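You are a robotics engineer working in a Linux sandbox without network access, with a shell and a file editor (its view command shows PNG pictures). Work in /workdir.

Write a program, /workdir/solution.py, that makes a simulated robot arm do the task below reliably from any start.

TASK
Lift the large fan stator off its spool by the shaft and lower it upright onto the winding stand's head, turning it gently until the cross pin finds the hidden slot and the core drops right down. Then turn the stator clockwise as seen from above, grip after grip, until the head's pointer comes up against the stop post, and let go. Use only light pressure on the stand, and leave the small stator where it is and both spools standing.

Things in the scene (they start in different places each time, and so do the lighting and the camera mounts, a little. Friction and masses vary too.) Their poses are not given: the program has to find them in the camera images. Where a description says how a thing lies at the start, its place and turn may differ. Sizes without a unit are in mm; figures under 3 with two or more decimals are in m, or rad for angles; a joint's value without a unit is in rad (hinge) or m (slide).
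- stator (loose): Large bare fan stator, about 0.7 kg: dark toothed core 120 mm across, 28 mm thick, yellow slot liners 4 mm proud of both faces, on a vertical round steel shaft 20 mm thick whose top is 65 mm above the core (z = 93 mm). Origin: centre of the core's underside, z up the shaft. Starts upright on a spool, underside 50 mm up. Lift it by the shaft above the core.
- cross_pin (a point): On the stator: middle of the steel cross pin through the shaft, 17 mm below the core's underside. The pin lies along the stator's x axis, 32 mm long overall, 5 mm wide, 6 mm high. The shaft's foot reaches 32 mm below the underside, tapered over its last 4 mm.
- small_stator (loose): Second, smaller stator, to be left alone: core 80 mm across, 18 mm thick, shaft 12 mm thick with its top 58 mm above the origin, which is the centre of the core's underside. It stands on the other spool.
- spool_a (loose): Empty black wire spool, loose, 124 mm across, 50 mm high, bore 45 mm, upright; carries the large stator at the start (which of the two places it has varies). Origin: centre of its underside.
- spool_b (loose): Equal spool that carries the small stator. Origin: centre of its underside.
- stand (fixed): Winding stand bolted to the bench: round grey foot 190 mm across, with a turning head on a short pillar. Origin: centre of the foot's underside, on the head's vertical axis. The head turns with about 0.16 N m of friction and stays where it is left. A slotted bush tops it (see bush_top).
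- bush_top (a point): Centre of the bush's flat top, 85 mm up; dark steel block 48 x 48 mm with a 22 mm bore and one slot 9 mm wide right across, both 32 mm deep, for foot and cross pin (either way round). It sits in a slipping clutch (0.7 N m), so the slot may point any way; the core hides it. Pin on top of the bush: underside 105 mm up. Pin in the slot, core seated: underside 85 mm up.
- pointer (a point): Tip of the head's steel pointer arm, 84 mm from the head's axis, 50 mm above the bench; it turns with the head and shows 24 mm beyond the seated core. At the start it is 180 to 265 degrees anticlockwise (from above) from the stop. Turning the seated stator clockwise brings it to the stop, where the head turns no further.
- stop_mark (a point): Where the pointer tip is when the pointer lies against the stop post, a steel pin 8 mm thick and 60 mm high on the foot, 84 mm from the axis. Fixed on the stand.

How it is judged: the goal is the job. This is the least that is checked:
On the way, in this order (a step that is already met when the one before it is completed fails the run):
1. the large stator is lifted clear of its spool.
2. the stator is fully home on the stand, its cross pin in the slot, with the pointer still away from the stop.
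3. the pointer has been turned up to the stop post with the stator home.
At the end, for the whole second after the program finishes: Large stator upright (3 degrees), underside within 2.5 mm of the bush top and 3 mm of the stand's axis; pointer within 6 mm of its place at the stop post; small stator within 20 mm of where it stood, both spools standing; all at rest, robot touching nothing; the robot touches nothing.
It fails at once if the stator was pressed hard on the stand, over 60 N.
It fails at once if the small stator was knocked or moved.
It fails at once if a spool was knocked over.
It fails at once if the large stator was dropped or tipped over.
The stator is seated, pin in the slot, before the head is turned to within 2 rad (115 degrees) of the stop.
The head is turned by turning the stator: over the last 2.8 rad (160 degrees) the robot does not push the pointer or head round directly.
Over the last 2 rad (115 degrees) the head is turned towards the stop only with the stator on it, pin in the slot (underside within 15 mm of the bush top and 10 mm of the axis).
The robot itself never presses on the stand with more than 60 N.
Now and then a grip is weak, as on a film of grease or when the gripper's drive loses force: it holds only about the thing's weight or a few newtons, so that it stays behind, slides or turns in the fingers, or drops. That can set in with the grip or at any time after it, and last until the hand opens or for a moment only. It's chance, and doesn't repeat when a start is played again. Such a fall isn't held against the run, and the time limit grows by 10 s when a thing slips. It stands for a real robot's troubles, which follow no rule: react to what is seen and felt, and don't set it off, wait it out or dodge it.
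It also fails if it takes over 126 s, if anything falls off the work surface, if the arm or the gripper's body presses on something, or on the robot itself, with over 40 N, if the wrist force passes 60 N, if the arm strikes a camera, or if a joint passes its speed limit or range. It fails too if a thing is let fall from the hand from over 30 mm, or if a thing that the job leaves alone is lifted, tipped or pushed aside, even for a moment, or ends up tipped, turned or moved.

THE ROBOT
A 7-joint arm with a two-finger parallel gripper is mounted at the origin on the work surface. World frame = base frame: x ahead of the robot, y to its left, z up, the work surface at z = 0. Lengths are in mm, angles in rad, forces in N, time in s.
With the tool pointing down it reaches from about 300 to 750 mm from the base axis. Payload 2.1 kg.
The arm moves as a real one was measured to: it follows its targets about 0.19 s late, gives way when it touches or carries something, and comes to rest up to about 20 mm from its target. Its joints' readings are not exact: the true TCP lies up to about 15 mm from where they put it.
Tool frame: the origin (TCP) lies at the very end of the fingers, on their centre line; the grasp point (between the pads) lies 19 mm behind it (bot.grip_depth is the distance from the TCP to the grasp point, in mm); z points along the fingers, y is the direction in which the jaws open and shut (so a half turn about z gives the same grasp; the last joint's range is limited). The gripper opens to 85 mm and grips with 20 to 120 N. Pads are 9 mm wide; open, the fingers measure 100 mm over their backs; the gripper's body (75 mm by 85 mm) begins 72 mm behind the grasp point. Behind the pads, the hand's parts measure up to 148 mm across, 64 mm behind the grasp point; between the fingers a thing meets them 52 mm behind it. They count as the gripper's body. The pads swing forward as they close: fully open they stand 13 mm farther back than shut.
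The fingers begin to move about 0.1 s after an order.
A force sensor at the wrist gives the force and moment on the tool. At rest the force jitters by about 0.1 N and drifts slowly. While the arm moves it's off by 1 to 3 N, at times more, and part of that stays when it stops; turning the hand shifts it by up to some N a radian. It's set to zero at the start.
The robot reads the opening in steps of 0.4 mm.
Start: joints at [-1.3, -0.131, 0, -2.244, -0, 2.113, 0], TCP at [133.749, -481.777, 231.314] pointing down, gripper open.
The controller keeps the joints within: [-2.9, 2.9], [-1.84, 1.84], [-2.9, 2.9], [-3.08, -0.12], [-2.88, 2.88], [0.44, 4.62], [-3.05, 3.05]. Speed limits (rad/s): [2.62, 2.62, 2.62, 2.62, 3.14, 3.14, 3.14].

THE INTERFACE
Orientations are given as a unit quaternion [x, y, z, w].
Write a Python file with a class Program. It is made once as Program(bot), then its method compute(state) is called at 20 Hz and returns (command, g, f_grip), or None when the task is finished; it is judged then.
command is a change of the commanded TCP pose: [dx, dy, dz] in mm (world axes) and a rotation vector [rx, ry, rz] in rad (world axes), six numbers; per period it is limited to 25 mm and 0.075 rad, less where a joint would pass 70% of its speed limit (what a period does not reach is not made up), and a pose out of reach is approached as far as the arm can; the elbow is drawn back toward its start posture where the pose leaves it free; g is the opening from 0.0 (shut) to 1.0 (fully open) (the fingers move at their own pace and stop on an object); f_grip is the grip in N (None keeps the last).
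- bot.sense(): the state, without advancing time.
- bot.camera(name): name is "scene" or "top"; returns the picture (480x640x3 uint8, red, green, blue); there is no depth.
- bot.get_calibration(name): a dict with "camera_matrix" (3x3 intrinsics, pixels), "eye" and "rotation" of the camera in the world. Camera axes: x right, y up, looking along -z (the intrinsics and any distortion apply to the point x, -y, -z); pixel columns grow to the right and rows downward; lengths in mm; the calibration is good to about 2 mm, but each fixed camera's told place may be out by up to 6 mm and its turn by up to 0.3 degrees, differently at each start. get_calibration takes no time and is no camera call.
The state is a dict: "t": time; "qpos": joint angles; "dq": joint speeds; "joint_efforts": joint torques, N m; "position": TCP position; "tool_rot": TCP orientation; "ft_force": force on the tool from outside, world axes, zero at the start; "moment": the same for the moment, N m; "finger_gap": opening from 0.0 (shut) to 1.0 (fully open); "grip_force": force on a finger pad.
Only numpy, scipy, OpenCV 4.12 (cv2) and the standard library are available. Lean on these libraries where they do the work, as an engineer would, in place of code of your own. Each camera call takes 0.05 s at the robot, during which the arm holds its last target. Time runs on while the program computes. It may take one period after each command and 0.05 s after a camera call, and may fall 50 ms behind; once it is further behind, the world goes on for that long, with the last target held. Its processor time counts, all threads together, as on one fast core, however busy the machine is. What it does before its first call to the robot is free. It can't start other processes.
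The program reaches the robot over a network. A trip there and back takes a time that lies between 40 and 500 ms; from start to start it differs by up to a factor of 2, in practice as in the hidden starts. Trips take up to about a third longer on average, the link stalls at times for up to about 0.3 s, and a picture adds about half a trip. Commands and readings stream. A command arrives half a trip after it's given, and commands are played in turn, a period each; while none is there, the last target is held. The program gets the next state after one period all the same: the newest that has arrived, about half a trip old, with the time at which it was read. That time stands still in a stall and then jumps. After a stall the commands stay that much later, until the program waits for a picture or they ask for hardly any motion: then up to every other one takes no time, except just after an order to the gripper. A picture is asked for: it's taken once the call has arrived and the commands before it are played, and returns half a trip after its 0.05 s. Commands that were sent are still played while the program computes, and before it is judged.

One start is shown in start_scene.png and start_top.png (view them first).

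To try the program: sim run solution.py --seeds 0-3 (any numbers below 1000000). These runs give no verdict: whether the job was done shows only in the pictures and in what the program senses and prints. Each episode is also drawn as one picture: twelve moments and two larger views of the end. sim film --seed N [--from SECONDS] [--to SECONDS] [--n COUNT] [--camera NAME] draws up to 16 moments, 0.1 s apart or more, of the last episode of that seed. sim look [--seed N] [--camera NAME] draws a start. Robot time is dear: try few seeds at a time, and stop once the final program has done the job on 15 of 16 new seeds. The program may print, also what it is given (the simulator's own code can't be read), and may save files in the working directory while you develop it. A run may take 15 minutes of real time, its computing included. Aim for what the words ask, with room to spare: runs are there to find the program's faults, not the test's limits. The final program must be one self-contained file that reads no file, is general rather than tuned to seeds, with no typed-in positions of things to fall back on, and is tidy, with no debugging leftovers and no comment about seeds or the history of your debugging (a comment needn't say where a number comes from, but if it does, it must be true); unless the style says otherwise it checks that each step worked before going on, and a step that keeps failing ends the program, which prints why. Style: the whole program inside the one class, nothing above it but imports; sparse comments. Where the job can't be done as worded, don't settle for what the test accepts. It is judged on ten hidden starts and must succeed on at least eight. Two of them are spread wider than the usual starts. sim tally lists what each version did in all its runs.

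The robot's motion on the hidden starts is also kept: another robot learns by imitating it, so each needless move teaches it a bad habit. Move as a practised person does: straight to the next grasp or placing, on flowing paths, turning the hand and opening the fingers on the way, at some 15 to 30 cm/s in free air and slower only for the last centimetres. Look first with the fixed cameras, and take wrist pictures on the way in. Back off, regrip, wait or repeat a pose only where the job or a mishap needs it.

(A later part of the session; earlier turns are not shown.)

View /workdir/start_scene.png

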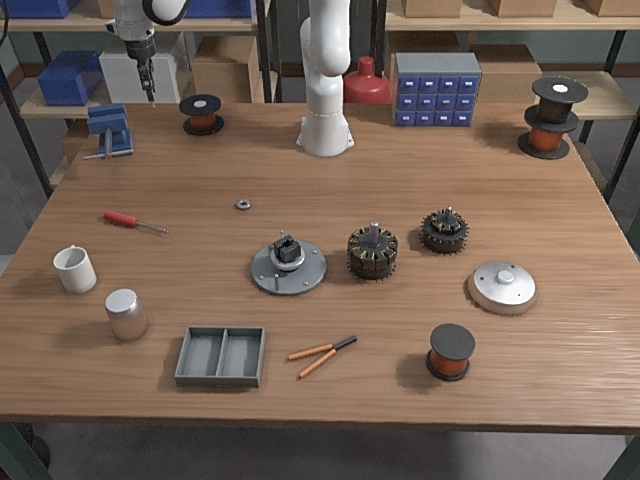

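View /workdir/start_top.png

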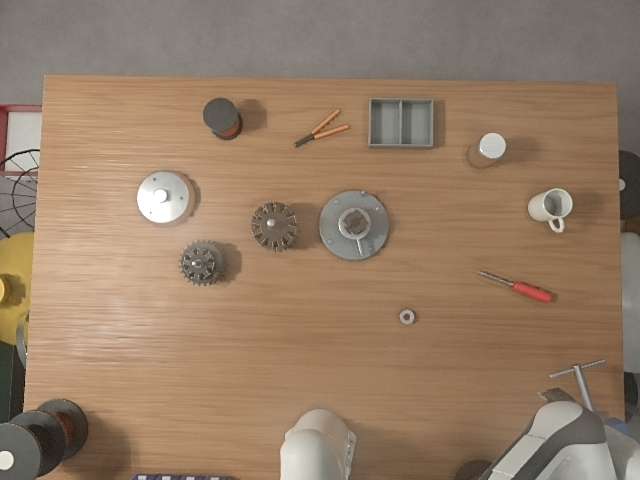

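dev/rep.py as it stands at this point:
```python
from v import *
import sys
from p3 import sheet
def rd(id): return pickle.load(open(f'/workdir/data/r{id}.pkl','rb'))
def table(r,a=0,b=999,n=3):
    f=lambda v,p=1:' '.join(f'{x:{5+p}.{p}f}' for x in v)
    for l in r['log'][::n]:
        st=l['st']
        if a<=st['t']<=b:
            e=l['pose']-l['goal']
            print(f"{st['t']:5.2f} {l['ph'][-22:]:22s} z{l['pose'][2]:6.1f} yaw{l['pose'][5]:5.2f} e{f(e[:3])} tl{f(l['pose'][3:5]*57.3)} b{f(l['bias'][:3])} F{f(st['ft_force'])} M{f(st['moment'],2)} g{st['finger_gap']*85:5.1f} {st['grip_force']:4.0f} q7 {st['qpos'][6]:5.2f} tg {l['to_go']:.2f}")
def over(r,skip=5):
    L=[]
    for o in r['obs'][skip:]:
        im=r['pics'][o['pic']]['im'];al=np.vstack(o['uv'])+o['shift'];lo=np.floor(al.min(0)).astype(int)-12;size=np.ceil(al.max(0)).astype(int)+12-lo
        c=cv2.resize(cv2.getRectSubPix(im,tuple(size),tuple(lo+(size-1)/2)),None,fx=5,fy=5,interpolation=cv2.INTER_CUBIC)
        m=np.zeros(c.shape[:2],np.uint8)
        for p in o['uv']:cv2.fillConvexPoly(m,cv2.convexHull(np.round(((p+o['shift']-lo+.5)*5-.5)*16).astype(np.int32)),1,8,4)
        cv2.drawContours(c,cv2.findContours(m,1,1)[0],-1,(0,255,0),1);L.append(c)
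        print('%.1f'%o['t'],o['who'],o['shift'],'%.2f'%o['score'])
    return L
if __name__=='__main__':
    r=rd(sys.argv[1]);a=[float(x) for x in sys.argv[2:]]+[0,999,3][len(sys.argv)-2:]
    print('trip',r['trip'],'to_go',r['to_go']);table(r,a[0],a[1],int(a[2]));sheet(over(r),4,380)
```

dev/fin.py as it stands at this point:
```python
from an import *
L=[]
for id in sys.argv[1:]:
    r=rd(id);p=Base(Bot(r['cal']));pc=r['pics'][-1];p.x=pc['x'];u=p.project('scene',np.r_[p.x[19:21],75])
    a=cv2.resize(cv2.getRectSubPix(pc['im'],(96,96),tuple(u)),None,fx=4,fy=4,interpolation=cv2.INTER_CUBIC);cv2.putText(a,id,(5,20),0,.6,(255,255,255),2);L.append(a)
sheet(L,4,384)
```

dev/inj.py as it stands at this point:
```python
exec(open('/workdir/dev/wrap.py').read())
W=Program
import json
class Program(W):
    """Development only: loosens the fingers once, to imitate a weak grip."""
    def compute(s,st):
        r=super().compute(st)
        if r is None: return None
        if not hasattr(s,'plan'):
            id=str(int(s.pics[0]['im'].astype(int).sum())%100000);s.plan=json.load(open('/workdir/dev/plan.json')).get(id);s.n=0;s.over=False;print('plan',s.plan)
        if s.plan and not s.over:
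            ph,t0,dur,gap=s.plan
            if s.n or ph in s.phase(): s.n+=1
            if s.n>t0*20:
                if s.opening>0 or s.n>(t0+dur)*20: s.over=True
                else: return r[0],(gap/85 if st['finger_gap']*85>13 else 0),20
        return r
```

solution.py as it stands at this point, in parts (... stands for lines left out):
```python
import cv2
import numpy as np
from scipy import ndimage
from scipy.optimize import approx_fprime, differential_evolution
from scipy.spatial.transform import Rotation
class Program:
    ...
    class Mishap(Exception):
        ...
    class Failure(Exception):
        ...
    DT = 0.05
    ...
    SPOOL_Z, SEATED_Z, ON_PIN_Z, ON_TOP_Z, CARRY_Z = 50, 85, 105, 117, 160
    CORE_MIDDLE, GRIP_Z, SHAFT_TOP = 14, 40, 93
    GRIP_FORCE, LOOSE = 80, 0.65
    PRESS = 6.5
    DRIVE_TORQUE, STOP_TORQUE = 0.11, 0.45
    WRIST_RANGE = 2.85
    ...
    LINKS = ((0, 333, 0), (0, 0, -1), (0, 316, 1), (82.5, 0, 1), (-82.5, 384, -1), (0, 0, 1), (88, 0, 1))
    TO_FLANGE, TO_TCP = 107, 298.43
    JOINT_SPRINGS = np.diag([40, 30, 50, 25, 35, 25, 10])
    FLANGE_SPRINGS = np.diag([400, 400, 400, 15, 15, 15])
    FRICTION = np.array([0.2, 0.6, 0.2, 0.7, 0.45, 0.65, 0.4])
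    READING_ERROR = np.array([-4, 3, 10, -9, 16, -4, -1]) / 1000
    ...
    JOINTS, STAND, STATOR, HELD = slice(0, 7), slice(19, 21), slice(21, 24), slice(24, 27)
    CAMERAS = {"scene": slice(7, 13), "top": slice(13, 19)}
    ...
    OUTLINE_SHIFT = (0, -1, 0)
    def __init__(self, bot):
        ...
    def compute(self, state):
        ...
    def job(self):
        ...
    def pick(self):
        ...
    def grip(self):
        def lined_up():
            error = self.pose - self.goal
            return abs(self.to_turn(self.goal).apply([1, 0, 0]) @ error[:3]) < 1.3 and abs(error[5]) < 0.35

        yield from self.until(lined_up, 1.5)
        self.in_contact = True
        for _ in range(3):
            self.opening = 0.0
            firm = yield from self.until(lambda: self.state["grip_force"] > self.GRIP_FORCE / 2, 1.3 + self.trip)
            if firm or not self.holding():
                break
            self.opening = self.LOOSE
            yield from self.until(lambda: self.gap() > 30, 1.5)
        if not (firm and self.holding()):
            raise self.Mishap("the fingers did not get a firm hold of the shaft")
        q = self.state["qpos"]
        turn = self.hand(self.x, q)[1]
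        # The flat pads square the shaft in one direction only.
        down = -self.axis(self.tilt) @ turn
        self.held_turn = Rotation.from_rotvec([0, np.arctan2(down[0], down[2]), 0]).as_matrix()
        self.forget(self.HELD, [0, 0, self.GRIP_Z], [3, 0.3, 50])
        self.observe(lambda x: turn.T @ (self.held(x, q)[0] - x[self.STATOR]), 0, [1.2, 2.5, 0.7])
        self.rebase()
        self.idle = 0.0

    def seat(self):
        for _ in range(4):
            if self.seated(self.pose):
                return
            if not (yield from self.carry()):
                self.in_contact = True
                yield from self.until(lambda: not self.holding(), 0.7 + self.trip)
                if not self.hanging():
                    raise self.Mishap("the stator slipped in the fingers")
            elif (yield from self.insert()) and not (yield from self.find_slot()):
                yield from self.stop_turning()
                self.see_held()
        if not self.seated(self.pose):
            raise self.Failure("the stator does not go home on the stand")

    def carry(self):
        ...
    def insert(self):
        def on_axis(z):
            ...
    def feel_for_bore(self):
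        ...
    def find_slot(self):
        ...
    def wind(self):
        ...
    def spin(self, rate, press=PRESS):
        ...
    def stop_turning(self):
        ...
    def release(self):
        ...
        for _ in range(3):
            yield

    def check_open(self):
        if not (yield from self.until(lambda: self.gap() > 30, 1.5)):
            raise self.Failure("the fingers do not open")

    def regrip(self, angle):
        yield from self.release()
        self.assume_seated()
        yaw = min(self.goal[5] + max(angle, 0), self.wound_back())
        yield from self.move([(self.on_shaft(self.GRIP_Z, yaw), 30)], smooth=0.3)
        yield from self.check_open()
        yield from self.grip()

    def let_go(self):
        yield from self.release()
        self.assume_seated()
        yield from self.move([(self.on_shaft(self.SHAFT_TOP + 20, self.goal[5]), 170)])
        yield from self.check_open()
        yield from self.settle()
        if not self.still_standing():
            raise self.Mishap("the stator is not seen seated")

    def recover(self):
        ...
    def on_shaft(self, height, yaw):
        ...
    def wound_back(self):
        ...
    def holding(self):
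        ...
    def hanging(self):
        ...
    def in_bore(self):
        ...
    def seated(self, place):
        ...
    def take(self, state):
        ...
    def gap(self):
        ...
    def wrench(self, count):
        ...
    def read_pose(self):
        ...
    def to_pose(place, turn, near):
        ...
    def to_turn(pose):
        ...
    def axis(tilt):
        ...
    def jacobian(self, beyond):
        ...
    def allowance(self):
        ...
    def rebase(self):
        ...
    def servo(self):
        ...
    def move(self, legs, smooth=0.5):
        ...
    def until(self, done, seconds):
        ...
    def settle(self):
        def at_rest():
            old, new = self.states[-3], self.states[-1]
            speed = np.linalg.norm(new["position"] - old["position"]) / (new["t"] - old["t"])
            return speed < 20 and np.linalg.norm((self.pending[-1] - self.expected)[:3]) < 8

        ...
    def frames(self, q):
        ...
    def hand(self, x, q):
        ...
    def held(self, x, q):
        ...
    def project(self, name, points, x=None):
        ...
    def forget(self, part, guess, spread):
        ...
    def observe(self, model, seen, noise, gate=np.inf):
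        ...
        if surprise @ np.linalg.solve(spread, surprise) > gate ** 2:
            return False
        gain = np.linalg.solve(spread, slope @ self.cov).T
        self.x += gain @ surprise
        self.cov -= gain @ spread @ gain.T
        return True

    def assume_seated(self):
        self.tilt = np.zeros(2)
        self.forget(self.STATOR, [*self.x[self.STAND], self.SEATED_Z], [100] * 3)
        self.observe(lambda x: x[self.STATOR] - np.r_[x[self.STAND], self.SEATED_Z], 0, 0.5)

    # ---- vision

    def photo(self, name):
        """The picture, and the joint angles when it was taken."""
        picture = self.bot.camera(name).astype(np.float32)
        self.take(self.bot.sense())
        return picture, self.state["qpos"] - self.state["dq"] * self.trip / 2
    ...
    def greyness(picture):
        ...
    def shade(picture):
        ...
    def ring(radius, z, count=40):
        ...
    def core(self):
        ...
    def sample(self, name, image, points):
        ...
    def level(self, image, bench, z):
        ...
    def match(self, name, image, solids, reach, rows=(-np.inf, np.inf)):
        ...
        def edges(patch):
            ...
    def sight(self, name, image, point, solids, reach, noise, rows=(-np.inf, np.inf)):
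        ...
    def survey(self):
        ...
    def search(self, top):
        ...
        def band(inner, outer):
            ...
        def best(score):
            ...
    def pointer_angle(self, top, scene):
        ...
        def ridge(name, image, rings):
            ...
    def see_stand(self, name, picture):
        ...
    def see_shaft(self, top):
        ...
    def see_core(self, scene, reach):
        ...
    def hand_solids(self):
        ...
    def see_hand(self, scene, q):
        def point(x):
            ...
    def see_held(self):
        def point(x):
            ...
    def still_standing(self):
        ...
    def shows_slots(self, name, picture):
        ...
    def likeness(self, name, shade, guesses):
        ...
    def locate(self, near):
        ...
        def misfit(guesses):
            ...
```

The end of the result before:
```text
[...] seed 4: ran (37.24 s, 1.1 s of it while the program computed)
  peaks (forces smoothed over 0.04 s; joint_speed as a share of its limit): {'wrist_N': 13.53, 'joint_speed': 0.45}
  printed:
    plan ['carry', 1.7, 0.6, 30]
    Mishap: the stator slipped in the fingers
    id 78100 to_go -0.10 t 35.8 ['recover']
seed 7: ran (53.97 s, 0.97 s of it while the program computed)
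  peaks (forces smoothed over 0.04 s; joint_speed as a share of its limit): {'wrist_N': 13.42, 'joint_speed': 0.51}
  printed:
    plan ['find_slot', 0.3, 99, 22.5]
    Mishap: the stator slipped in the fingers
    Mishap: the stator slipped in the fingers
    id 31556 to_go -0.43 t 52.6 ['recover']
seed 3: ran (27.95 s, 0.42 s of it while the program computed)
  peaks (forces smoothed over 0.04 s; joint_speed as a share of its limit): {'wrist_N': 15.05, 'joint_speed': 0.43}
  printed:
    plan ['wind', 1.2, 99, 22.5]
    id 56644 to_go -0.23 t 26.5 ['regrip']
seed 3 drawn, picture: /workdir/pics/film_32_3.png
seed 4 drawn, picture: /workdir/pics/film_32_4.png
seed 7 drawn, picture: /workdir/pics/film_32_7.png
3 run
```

```bash
cd /workdir/dev; cat > ph.py <<'E'
from rep import *
for id in sys.argv[1:]:
    r=rd(id);last=None;print(id)
    for l in r['log']:
        ph='/'.join(p for p in l['ph'].split('/') if p not in('move','until','spin','settle'))
        if ph!=last: print('  %5.1f %-28s'%(l['st']['t'],ph),l['pose'][:3],np.degrees(l['pose'][3:5]),'yaw %.2f'%l['pose'][5],'F',l['st']['ft_force'],'gap %.1f'%(85*l['st']['finger_gap']),'tg %.2f'%l['to_go'],'held',l['x'][24:]);last=ph
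E
python3 ph.py 78100 31556 56644; python3 an.py 0 78100 56644; python3 fin.py 78100 31556 56644; cd ..; sim film --seed 7 --from 16 --to 46 --n 16 --camera scene
```

View /workdir/z.png

View /workdir/pics/film_32_4.png

```text
78100
    0.0 pick                         [ 138.24 -474.85  223.68] [ 1.26 -0.39] yaw -1.30 F [0. 0. 0.] gap 84.8 tg 4.12 held [0. 0. 0.]
    7.0 pick/grip                    [448.08 174.07 102.55] [-0.71 -0.26] yaw 1.48 F [1.1  0.65 0.35] gap 63.7 tg 4.12 held [0. 0. 0.]
    8.3 seat/carry                   [446.9  176.46  50.05] [-0.04 -0.14] yaw 1.48 F [ 2.18  1.17 -3.42] gap 17.5 tg 4.12 held [ 1.01 -0.01 36.91]
   10.4 recover/release              [481.56  41.72 199.45] [ 0.81 -0.66] yaw 1.81 F [-0.04  1.37 -1.49] gap 28.7 tg 4.12 held [0. 0. 0.]
   10.6 recover/check_open           [490.23   3.59 205.88] [ 1.04 -1.54] yaw 1.91 F [ 0.57 -0.39 -0.77] gap 29.9 tg 4.12 held [0. 0. 0.]
   10.8 recover                      [505.29 -50.37 211.69] [ 0.86 -2.53] yaw 2.05 F [ 1.54 -4.35 -0.31] gap 32.2 tg 4.12 held [0. 0. 0.]
   15.2 pick                         [ 340.65 -336.03  251.71] [-0.65 -0.32] yaw 0.81 F [ 1.06 -0.24 -0.14] gap 84.8 tg 4.12 held [0. 0. 0.]
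   21.2 pick/grip                    [498.4  -48.28  78.41] [28.37  8.92] yaw 1.66 F [0.79 0.42 0.07] gap 63.7 tg 4.12 held [0. 0. 0.]
   22.1 seat/carry                   [489.03 -20.35  29.37] [28.27  9.03] yaw 1.66 F [0.89 0.58 2.76] gap 17.9 tg 4.12 held [ 0.57 -0.02 43.05]
   25.0 seat/insert                  [ 541.35 -217.19  150.51] [ 0.13 -0.2 ] yaw 2.46 F [ 0.65  0.48 -7.39] gap 17.5 tg 4.12 held [ 2.74  0.04 43.49]
   27.2 seat/find_slot               [ 543.67 -219.91  110.58] [-0.07  0.16] yaw 2.47 F [ 0.8   1.45 -6.93] gap 17.5 tg 4.12 held [ 2.74  0.04 43.49]
   28.9 wind                         [ 543.3  -220.77   88.32] [-0.11  0.6 ] yaw 1.58 F [ 1.19  1.   -4.07] gap 17.5 tg 3.94 held [ 2.74  0.04 43.49]
   32.9 wind/stop_turning            [ 542.89 -219.4    85.11] [-0.68  0.63] yaw -2.32 F [ 1.71  0.64 -1.7 ] gap 17.5 tg 0.05 held [ 1.89 -0.05 42.51]
   33.0 let_go/release               [ 544.73 -217.42  127.58] [-0.77  0.71] yaw -2.35 F [ 1.25 -0.04 -1.41] gap 17.5 tg 0.03 held [0. 0. 0.]
   33.1 let_go                       [ 544.92 -217.4   127.56] [-0.77  0.71] yaw -2.40 F [ 1.93  0.3  -1.8 ] gap 17.5 tg -0.02 held [0. 0. 0.]
31556
    0.0 pick                         [ 138.23 -474.84  223.67] [ 1.26 -0.39] yaw -1.30 F [0. 0. 0.] gap 84.8 tg 3.67 held [0. 0. 0.]
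    6.5 pick/grip                    [532.03  86.48 101.82] [-0.15  0.69] yaw 1.52 F [-0.3  -0.33 -0.14] gap 63.7 tg 3.67 held [0. 0. 0.]
    7.4 seat/carry                   [534.97  87.71  49.98] [0.01 0.18] yaw 1.53 F [-2.49 -0.31 -0.32] gap 17.5 tg 3.67 held [ 1.15 -0.   37.79]
    8.6 recover/release              [541.19  87.7  149.53] [-0.5  -0.33] yaw 1.53 F [-0.21  0.95 -0.6 ] gap 3.2 tg 3.67 held [0. 0. 0.]
    8.7 recover/check_open           [543.66  87.57 175.51] [-0.49 -0.92] yaw 1.53 F [-0.25 -0.53 -0.77] gap 0.0 tg 3.67 held [0. 0. 0.]
    9.1 recover                      [536.9   71.97 188.31] [-0.65 -0.09] yaw 1.56 F [-0.25 -0.75 -1.56] gap 31.9 tg 3.67 held [0. 0. 0.]
   10.4 pick                         [545.44  86.66 210.52] [ 0.13 -0.9 ] yaw 1.58 F [-0.82 -0.31  0.13] gap 84.8 tg 3.67 held [0. 0. 0.]
   13.9 pick/grip                    [537.37  89.41  99.63] [ 0.3  -0.01] yaw 1.52 F [-0.74 -0.15 -0.41] gap 63.7 tg 3.67 held [0. 0. 0.]
   14.7 seat/carry                   [538.31  88.82  49.98] [-0.01 -0.08] yaw 1.52 F [ 0.38 -0.24  0.56] gap 17.5 tg 3.67 held [-0.87 -0.01 36.47]
   17.7 seat/insert                  [ 539.16 -202.89  149.48] [-0.28 -0.79] yaw 2.49 F [-0.27 -0.81 -8.36] gap 17.5 tg 3.67 held [-2.09 -0.04 36.75]
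   20.0 seat/find_slot               [ 532.37 -201.97  109.86] [0.33 0.4 ] yaw 2.49 F [-0.12 -0.98 -7.98] gap 17.5 tg 3.67 held [-2.09 -0.04 36.75]
   25.0 seat/stop_turning            [ 533.71 -201.12  108.22] [0.19 0.58] yaw -1.04 F [-0.83  1.03  0.81] gap 22.7 tg 3.67 held [-2.09 -0.04 36.75]
   25.2 seat/carry                   [ 534.43 -200.1   123.08] [0.27 0.42] yaw -1.43 F [-1.32  0.66  0.5 ] gap 22.7 tg 3.67 held [-3.97  0.01 22.8 ]
   26.3 seat                         [ 541.11 -204.32  143.08] [-0.59 -0.85] yaw -1.44 F [-0.3   0.06  0.21] gap 22.7 tg 3.67 held [-3.97  0.01 22.8 ]
   27.2 recover/release              [ 542.57 -207.83  199.57] [-1.16 -2.05] yaw -1.17 F [ 0.14 -0.12 -0.04] gap 22.7 tg 3.67 held [0. 0. 0.]
   27.4 recover/check_open           [ 542.62 -207.68  199.53] [-1.13 -2.06] yaw -1.17 F [ 0.04 -0.18 -0.04] gap 22.7 tg 3.67 held [0. 0. 0.]
   27.6 recover                      [ 542.65 -207.63  199.53] [-1.09 -2.07] yaw -1.17 F [ 0.02 -0.05  0.07] gap 32.2 tg 3.67 held [0. 0. 0.]
   31.6 pick                         [ 161.85 -447.33  251.29] [-0.07  0.38] yaw 0.36 F [-0.66 -0.18 -0.15] gap 84.8 tg 3.67 held [0. 0. 0.]
   37.3 pick/grip                    [ 502.16 -198.17  153.94] [ -2.56 -24.44] yaw 1.82 F [-0.01  0.22  0.52] gap 63.7 tg 3.67 held [0. 0. 0.]
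   38.5 seat/carry                   [ 525.72 -204.08  104.02] [ -2.78 -24.17] yaw 1.81 F [-19.24   0.97  12.89] gap 17.9 tg 3.67 held [-0.02 -0.02 39.26]
   40.3 seat/insert                  [ 534.89 -205.    149.11] [0.09 0.1 ] yaw 2.48 F [-0.92 -0.67 -8.15] gap 17.5 tg 3.45 held [ 0.42 -0.01 39.41]
   42.6 seat/find_slot               [ 534.76 -203.17  109.58] [-0.42 -0.18] yaw 2.49 F [ 1.52 -0.02 -8.79] gap 17.5 tg 3.45 held [ 0.42 -0.01 39.41]
   45.2 wind                         [ 532.84 -204.97   87.69] [-0.89  0.53] yaw 1.07 F [ 0.45  0.7  -5.1 ] gap 17.5 tg 3.06 held [ 0.42 -0.01 39.41]
   49.4 wind/stop_turning            [ 532.59 -201.81   86.17] [-1.2   0.67] yaw -2.22 F [ 3.23 -0.96 -5.2 ] gap 17.5 tg -0.22 held [ 1.27 -0.23 40.69]
   49.5 let_go/release               [ 533.73 -199.74  126.82] [-1.22  0.7 ] yaw -2.24 F [ 2.51 -1.15 -6.16] gap 17.5 tg -0.25 held [0. 0. 0.]
   49.7 let_go                       [ 533.8  -199.71  126.82] [-1.18  0.68] yaw -2.29 F [ 3.43 -0.81 -6.45] gap 17.5 tg -0.29 held [0. 0. 0.]
56644
    0.0 pick                         [ 138.21 -474.84  223.68] [ 1.26 -0.39] yaw -1.30 F [0. 0. 0.] gap 84.8 tg 3.37 held [0. 0. 0.]
    7.0 pick/grip                    [609.89  75.54 105.32] [-0.6   0.41] yaw 1.55 F [-0.07 -0.04 -0.46] gap 63.7 tg 3.37 held [0. 0. 0.]
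    8.3 seat/carry                   [611.7   78.19  49.99] [0.01 0.11] yaw 1.53 F [ 1.1   0.34 -4.  ] gap 17.5 tg 3.37 held [-0.24  0.   37.84]
   11.4 seat/insert                  [ 452.86 -197.46  153.22] [1.65 0.61] yaw 2.43 F [-0.39 -0.38 -8.1 ] gap 17.5 tg 3.37 held [-0.17  0.   37.76]
   13.8 seat/find_slot               [ 451.35 -200.47  110.62] [-0.68 -0.13] yaw 2.43 F [-0.14 -0.48 -7.81] gap 17.5 tg 3.37 held [-0.17  0.   37.76]
   15.8 wind                         [ 450.39 -199.17   88.96] [-0.42  0.37] yaw 1.38 F [-0.21  0.06 -6.27] gap 17.5 tg 3.12 held [-0.17  0.   37.76]
   18.0 wind/stop_turning            [ 454.59 -201.82   86.93] [-1.13 -0.56] yaw -0.57 F [ 0.65 -0.02 -0.45] gap 22.7 tg 1.82 held [-0.11  0.06 37.73]
   18.3 wind/regrip/release          [ 454.27 -201.77  124.63] [-0.95 -0.28] yaw -1.03 F [0.2  0.97 0.62] gap 22.7 tg 1.82 held [0. 0. 0.]
   18.5 wind/regrip                  [ 453.97 -202.5   124.65] [-0.95 -0.28] yaw -1.20 F [-0.22  0.23  0.37] gap 22.7 tg 1.82 held [0. 0. 0.]
   19.1 wind/regrip/grip             [ 454.06 -202.23  124.64] [-0.88 -0.31] yaw -1.33 F [-0.27 -0.23 -0.83] gap 55.3 tg 1.82 held [0. 0. 0.]
   20.7 wind                         [ 451.96 -199.88   85.  ] [ 0.17 -0.25] yaw -0.97 F [ 0.94  0.61 -2.51] gap 17.5 tg 1.82 held [ 0.9 -0.  39.3]
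   23.4 wind/stop_turning            [ 451.65 -200.06   84.99] [-0.01  0.13] yaw -2.86 F [ 0.24 -1.27 -0.3 ] gap 17.5 tg -0.06 held [ 0.88  0.01 39.32]
   23.5 let_go/release               [ 452.44 -199.86  124.29] [ 0.05 -0.05] yaw -2.89 F [-0.03 -1.25 -0.53] gap 17.5 tg -0.09 held [0. 0. 0.]
   23.6 let_go                       [ 452.44 -199.9   124.31] [ 0.04 -0.05] yaw -2.94 F [ 0.26 -1.19 -0.25] gap 17.5 tg -0.13 held [0. 0. 0.]
78100 first [0.25 0.3 ] fit0 [-0.04  0.08] ecc [0.78 0.38] span 4.8 pin -1.5 seat -1.0 held [ 2.74  0.04 43.49] dq [-3.79  3.92  9.39 -9.64 16.55 -2.65 -1.  ]
56644 first [-0.76 -0.36] fit0 [-1.64 -0.54] ecc [ 1.15 -0.93] span 3.4 pin -0.9 seat -0.5 held [-0.17  0.   37.76] dq [-4.06  3.11  9.96 -8.73 16.03 -3.72 -1.  ]
picture: /workdir/pics/part_0_7.png
```

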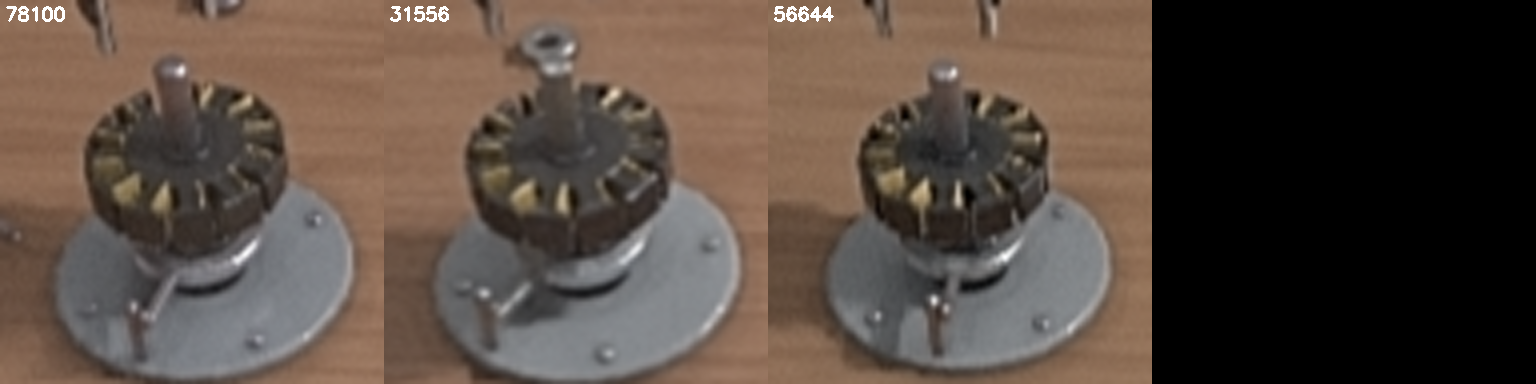

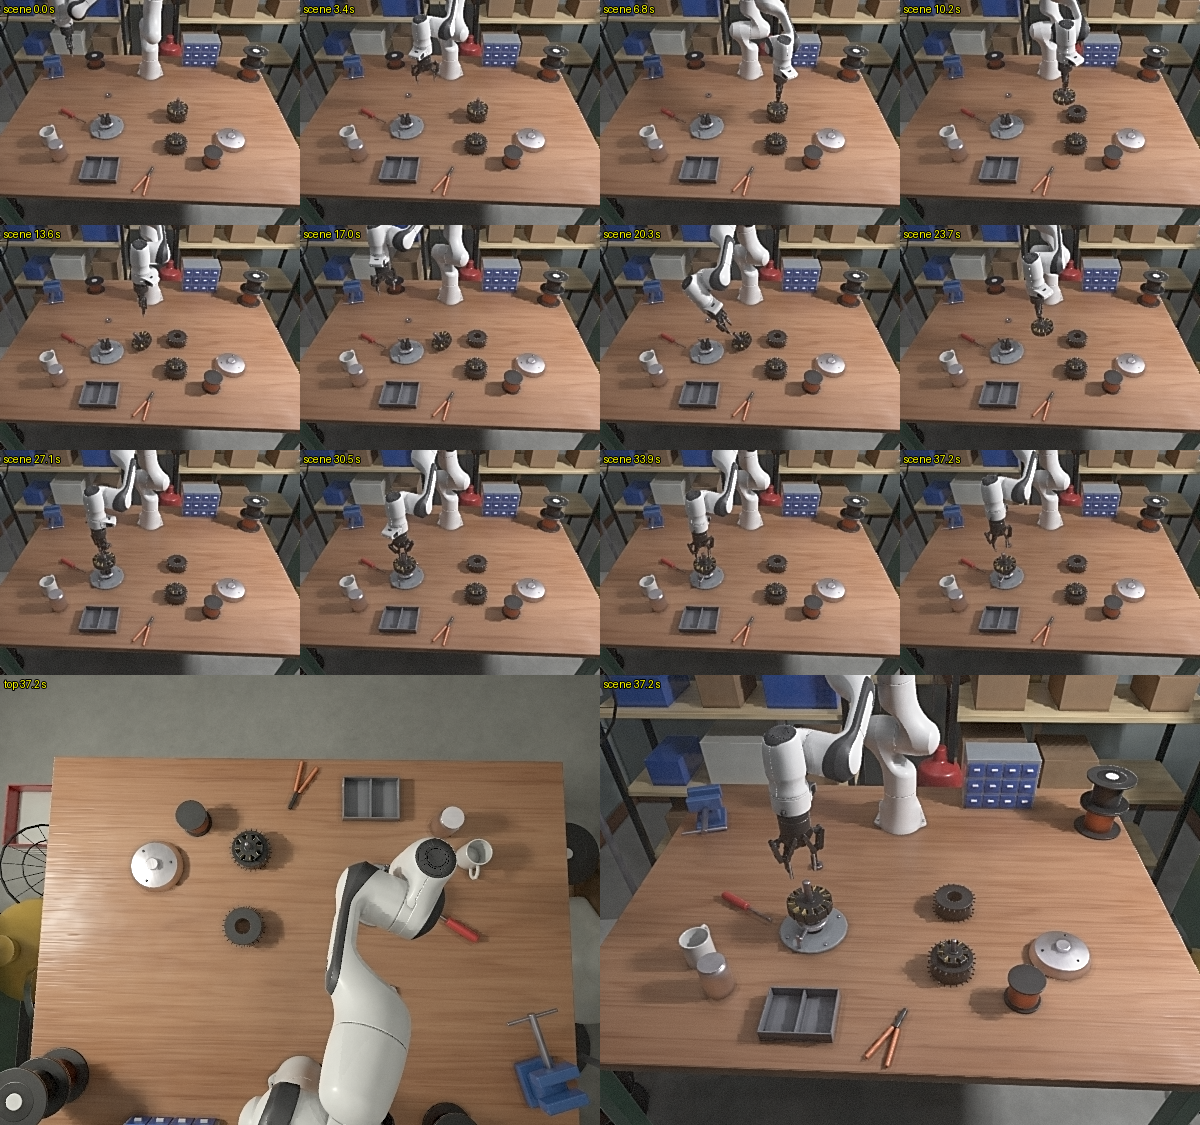

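```bash
cd /workdir; python3 - <<'E'
exec(open('dev/ed.py').read())
rep('''            elif (yield from self.insert()) and not (yield from self.find_slot()):
                yield from self.stop_turning()
                self.see_held()
''','''            elif not ((yield from self.insert()) and (yield from self.find_slot())):
                self.in_contact = True
                yield from self.stop_turning()
                yield from self.settle()
                self.see_held()
                if self.holding() and self.in_bore():
                    yield from self.regrip(0, np.clip(self.pose[2], self.SEATED_Z, self.ON_PIN_Z))
''')
rep('''    def regrip(self, angle):
        yield from self.release()
        self.assume_seated()
''','''    def regrip(self, angle, z=SEATED_Z):
        yield from self.release()
        self.assume_on_stand(z)
''')
rep("self.on_shaft(self.GRIP_Z, yaw), 30)","self.on_shaft(self.GRIP_Z, yaw), 60)")
between("    def assume_seated","    # ---- vision",'''    def assume_on_stand(self, z=SEATED_Z):
        self.tilt = np.zeros(2)
        self.forget(self.STATOR, [*self.x[self.STAND], z], [100] * 3)
        self.observe(lambda x: x[self.STATOR] - np.r_[x[self.STAND], z], 0, 0.5)

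''')
rep("assume_seated()","assume_on_stand()")
rep('''rest."""
        yield from self.release()''','''rest."""
        self.in_contact = True
        yield from self.settle()
        yield from self.release()''')
rep('''            return speed < 20 and np.linalg.norm((self.pending[-1] - self.expected)[:3]) < 8
''','''            to_come = abs(self.pending[-1] - self.expected)
            return speed < 20 and to_come[:3].max() < 8 and to_come[5] < 0.05
''')
done()
E
echo '{"8975":["carry",1.6,0.1,21.5],"31556":["find_slot",0.1,99,20.2],"1864":["insert",0.9,99,20.2]}' > dev/plan.json
sim run dev/inj.py --seeds 6-8; cd dev; python3 ph.py 8975 31556 1864;  python3 fin.py 8975 31556 1864
```

View /workdir/z.png

```text
seed 6: ran (44.63 s, 1.43 s of it while the program computed)
  peaks (forces smoothed over 0.04 s; joint_speed as a share of its limit): {'wrist_N': 9.52, 'joint_speed': 0.44}
  printed:
    plan ['carry', 1.6, 0.1, 21.5]
    Mishap: the stator slipped in the fingers
    id 8975 to_go -0.13 t 43.2 ['recover', 'regrip']
seed 7: ran (32.23 s, 0.23 s of it while the program computed)
  peaks (forces smoothed over 0.04 s; joint_speed as a share of its limit): {'wrist_N': 9.68, 'joint_speed': 0.43}
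  printed:
    plan ['find_slot', 0.1, 99, 20.2]
    id 31556 to_go -0.13 t 30.8 ['regrip']
seed 8: ran (25.56 s, 1.08 s of it while the program computed)
  peaks (forces smoothed over 0.04 s; joint_speed as a share of its limit): {'wrist_N': 9.36, 'joint_speed': 0.54}
  printed:
    plan ['insert', 0.9, 99, 20.2]
    gated  [2.52343864 8.9825343 ]
    Mishap: the stator slipped in the fingers
    Stopped: the stator is not found again
    id 1864 to_go 4.49 t 24.1 ['recover']
seed 6 drawn, picture: /workdir/pics/film_35_6.png
seed 7 drawn, picture: /workdir/pics/film_35_7.png
seed 8 drawn, picture: /workdir/pics/film_35_8.png
3 run
8975
    0.0 pick                         [ 138.22 -474.83  223.67] [ 1.26 -0.39] yaw -1.30 F [0. 0. 0.] gap 84.8 tg 4.66 held [0. 0. 0.]
    6.7 pick/grip                    [551.17 167.97 103.92] [0.02 1.18] yaw 1.45 F [-0.64 -0.97 -0.14] gap 63.7 tg 4.66 held [0. 0. 0.]
    8.1 seat/carry                   [556.43 168.58  49.99] [0.   0.07] yaw 1.46 F [-1.62 -1.47  5.19] gap 17.5 tg 4.66 held [ 1.61 -0.01 38.95]
   10.2 recover                      [558.23  24.29 166.17] [ 0.74 -0.29] yaw 1.82 F [-0.69 -1.76  2.15] gap 8.0 tg 4.66 held [ 1.61 -0.01 38.95]
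   10.9 recover/release              [ 543.05 -101.8   211.17] [ 0.24 -1.04] yaw 2.12 F [-0.54 -1.17  0.52] gap 0.0 tg 4.66 held [0. 0. 0.]
   11.1 recover/check_open           [543.62 -97.69 210.81] [ 0.26 -1.03] yaw 2.13 F [-0.72 -0.76  0.4 ] gap 0.0 tg 4.66 held [0. 0. 0.]
   11.5 recover                      [543.77 -96.16 210.54] [ 0.28 -1.03] yaw 2.13 F [-0.2  -1.12  0.26] gap 37.0 tg 4.66 held [0. 0. 0.]
   15.2 pick                         [ 242.76 -412.7   250.87] [-0.62 -0.37] yaw 0.54 F [-0.77 -0.4   0.12] gap 84.8 tg 4.66 held [0. 0. 0.]
   22.2 pick/grip                    [568.64 -28.37  79.13] [28.16  6.94] yaw 1.63 F [-0.83 -0.65  0.14] gap 63.7 tg 4.66 held [0. 0. 0.]
   22.9 seat/carry                   [561.38  -2.26  29.72] [28.26  7.  ] yaw 1.63 F [-0.36 -0.88  2.19] gap 17.5 tg 4.66 held [-0.5  -0.02 42.9 ]
   25.9 seat/insert                  [ 525.67 -221.    149.82] [0.12 0.25] yaw 2.45 F [ 0.12 -1.01 -8.18] gap 17.5 tg 4.66 held [ 0.61  0.01 43.71]
   28.1 seat/find_slot               [ 532.6  -223.16  110.34] [-0.04  0.11] yaw 2.45 F [-0.03 -0.46 -7.72] gap 17.5 tg 4.66 held [ 0.61  0.01 43.71]
   32.2 wind                         [ 528.86 -223.17   88.61] [-0.37 -0.09] yaw -0.28 F [ 0.42 -0.66 -6.21] gap 17.5 tg 4.36 held [ 0.61  0.01 43.71]
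   34.8 wind/regrip/release          [ 530.96 -220.2   129.63] [-1.27 -0.26] yaw -2.75 F [ 4.2   1.14 -4.63] gap 17.5 tg 1.89 held [0. 0. 0.]
   35.0 wind/regrip                  [ 531.36 -220.33  129.58] [-1.25 -0.28] yaw -2.93 F [ 3.88  1.08 -3.31] gap 17.5 tg 1.71 held [0. 0. 0.]
   36.6 wind/regrip/grip             [ 531.53 -219.34  127.84] [ 0.59 -0.69] yaw -1.98 F [-0.41  0.06  0.04] gap 55.3 tg 1.42 held [0. 0. 0.]
   38.2 wind                         [ 530.62 -223.02   85.  ] [ 0.05 -0.48] yaw -1.46 F [0.3  0.16 2.53] gap 17.9 tg 1.42 held [-0.11  0.01 42.3 ]
   40.3 wind/stop_turning            [ 530.25 -223.32   85.09] [-0.46  0.38] yaw -2.87 F [0.32 0.22 0.32] gap 17.9 tg 0.03 held [-0.13  0.05 42.31]
   40.4 let_go/release               [ 530.39 -223.08  127.41] [-0.45  0.37] yaw -2.90 F [0.5  0.45 0.51] gap 17.9 tg 0.01 held [0. 0. 0.]
   40.6 let_go                       [ 530.38 -223.03  127.42] [-0.45  0.38] yaw -2.95 F [0.73 0.75 0.28] gap 17.9 tg -0.05 held [0. 0. 0.]
31556
    0.0 pick                         [ 138.23 -474.84  223.67] [ 1.26 -0.39] yaw -1.30 F [0. 0. 0.] gap 84.8 tg 3.67 held [0. 0. 0.]
    6.3 pick/grip                    [532.    86.5  101.67] [-0.15  0.7 ] yaw 1.52 F [-0.92 -0.34  0.32] gap 63.7 tg 3.67 held [0. 0. 0.]
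    7.2 seat/carry                   [534.93  87.72  49.98] [0.01 0.2 ] yaw 1.53 F [-1.9  -0.14 -0.4 ] gap 17.5 tg 3.67 held [ 1.12 -0.   37.96]
   10.2 seat/insert                  [ 535.75 -202.07  149.73] [ 0.05 -0.28] yaw 2.49 F [-0.72 -0.71 -8.71] gap 17.5 tg 3.67 held [ 0.52 -0.03 37.92]
   12.6 seat/find_slot               [ 532.89 -202.56  110.64] [0.27 0.1 ] yaw 2.49 F [ 0.19 -1.1  -8.49] gap 17.5 tg 3.67 held [ 0.52 -0.03 37.92]
   17.8 seat/stop_turning            [ 535.4  -205.11  102.56] [-1.08 -0.13] yaw -1.03 F [ 0.79  1.7  -0.22] gap 20.3 tg 3.67 held [ 0.52 -0.03 37.92]
   17.9 seat                         [ 535.63 -205.67  102.94] [-1.14 -0.12] yaw -1.18 F [ 1.14  1.34 -0.  ] gap 20.3 tg 3.67 held [ 0.52 -0.03 37.92]
   18.2 seat/regrip/release          [ 534.42 -206.3   140.66] [-0.69  0.08] yaw -1.60 F [ 1.07  0.11 -0.07] gap 20.3 tg 3.67 held [0. 0. 0.]
   19.0 seat/regrip                  [ 534.41 -206.33  140.66] [-0.69  0.08] yaw -1.60 F [-0.14 -0.23 -0.19] gap 20.3 tg 3.67 held [0. 0. 0.]
   19.6 seat/regrip/grip             [ 534.03 -206.14  140.02] [-0.56  0.08] yaw -1.60 F [ 0.28 -0.15  0.19] gap 55.3 tg 3.67 held [0. 0. 0.]
   20.4 wind                         [ 533.32 -203.99   85.  ] [-0.01 -0.19] yaw -1.61 F [-1.33  0.52 -1.8 ] gap 17.5 tg 3.67 held [ 0.37 -0.   41.02]
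   21.9 wind/regrip/release          [ 532.65 -203.72  126.34] [-0.16  0.01] yaw -2.87 F [ 0.54  0.11 -3.32] gap 17.5 tg 2.60 held [0. 0. 0.]
   22.1 wind/regrip                  [ 532.63 -203.51  126.32] [-0.22  0.05] yaw -3.04 F [ 1.13 -0.84 -2.22] gap 17.5 tg 2.43 held [0. 0. 0.]
   24.4 wind/regrip/grip             [ 535.41 -203.44  126.97] [ 0.42 -0.57] yaw -0.97 F [ 0.23 -0.57  1.05] gap 55.3 tg 2.23 held [0. 0. 0.]
   25.3 wind                         [ 533.74 -203.32   85.01] [ 0.41 -0.28] yaw -0.60 F [-0.9  -0.53  4.7 ] gap 17.9 tg 2.23 held [-0.32  0.01 40.94]
   28.1 wind/stop_turning            [ 532.95 -203.7    85.29] [-0.88  0.33] yaw -2.85 F [ 1.11  0.22 -2.21] gap 17.5 tg 0.01 held [-0.57  0.02 41.15]
   28.2 let_go/release               [ 532.7  -203.19  126.43] [-0.91  0.47] yaw -2.88 F [ 1.14  0.24 -2.66] gap 17.5 tg -0.02 held [0. 0. 0.]
   28.4 let_go                       [ 532.69 -203.18  126.43] [-0.9  0.5] yaw -2.93 F [ 2.05  0.61 -2.54] gap 17.5 tg -0.07 held [0. 0. 0.]
1864
    0.0 pick                         [ 138.23 -474.84  223.66] [ 1.26 -0.39] yaw -1.30 F [0. 0. 0.] gap 84.8 tg 4.49 held [0. 0. 0.]
    7.4 pick/grip                    [612.01  15.88 111.97] [-0.12  1.59] yaw 1.61 F [ 0.73  1.25 -0.65] gap 63.7 tg 4.49 held [0. 0. 0.]
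    8.2 seat/carry                   [616.71  16.26  50.02] [-0.03  0.8 ] yaw 1.61 F [ 0.84  0.74 -5.08] gap 17.5 tg 4.49 held [ 0.63  0.02 42.74]
   10.9 seat/insert                  [458.46 -98.86 152.61] [1.5  0.86] yaw 2.63 F [-0.09  1.49 -8.13] gap 17.5 tg 4.49 held [ 1.7   0.08 42.6 ]
   13.1 seat                         [ 467.7  -103.02  127.02] [-0.64 -0.91] yaw 2.63 F [ 0.26  1.51 -0.22] gap 20.3 tg 4.49 held [ 1.7   0.08 42.6 ]
   13.4 seat/carry                   [ 469.36 -104.96  118.2 ] [-0.75 -1.14] yaw 2.63 F [-0.06  1.41  0.23] gap 20.3 tg 4.49 held [ 1.56  0.07 42.22]
   15.3 seat                         [ 467.94 -104.47  154.3 ] [-0.22 -0.37] yaw 2.63 F [0.43 1.63 0.09] gap 20.3 tg 4.49 held [ 1.56  0.07 42.22]
   16.4 recover/release              [ 466.07 -104.41  195.36] [-0.24 -0.46] yaw 2.63 F [ 0.5   1.36 -0.07] gap 20.3 tg 4.49 held [0. 0. 0.]
   16.5 recover/check_open           [ 466.05 -104.41  195.34] [-0.24 -0.45] yaw 2.63 F [ 0.46  1.4  -0.04] gap 20.3 tg 4.49 held [0. 0. 0.]
   16.9 recover                      [ 466.05 -104.36  195.33] [-0.23 -0.45] yaw 2.63 F [0.5  1.39 0.02] gap 33.4 tg 4.49 held [0. 0. 0.]
```

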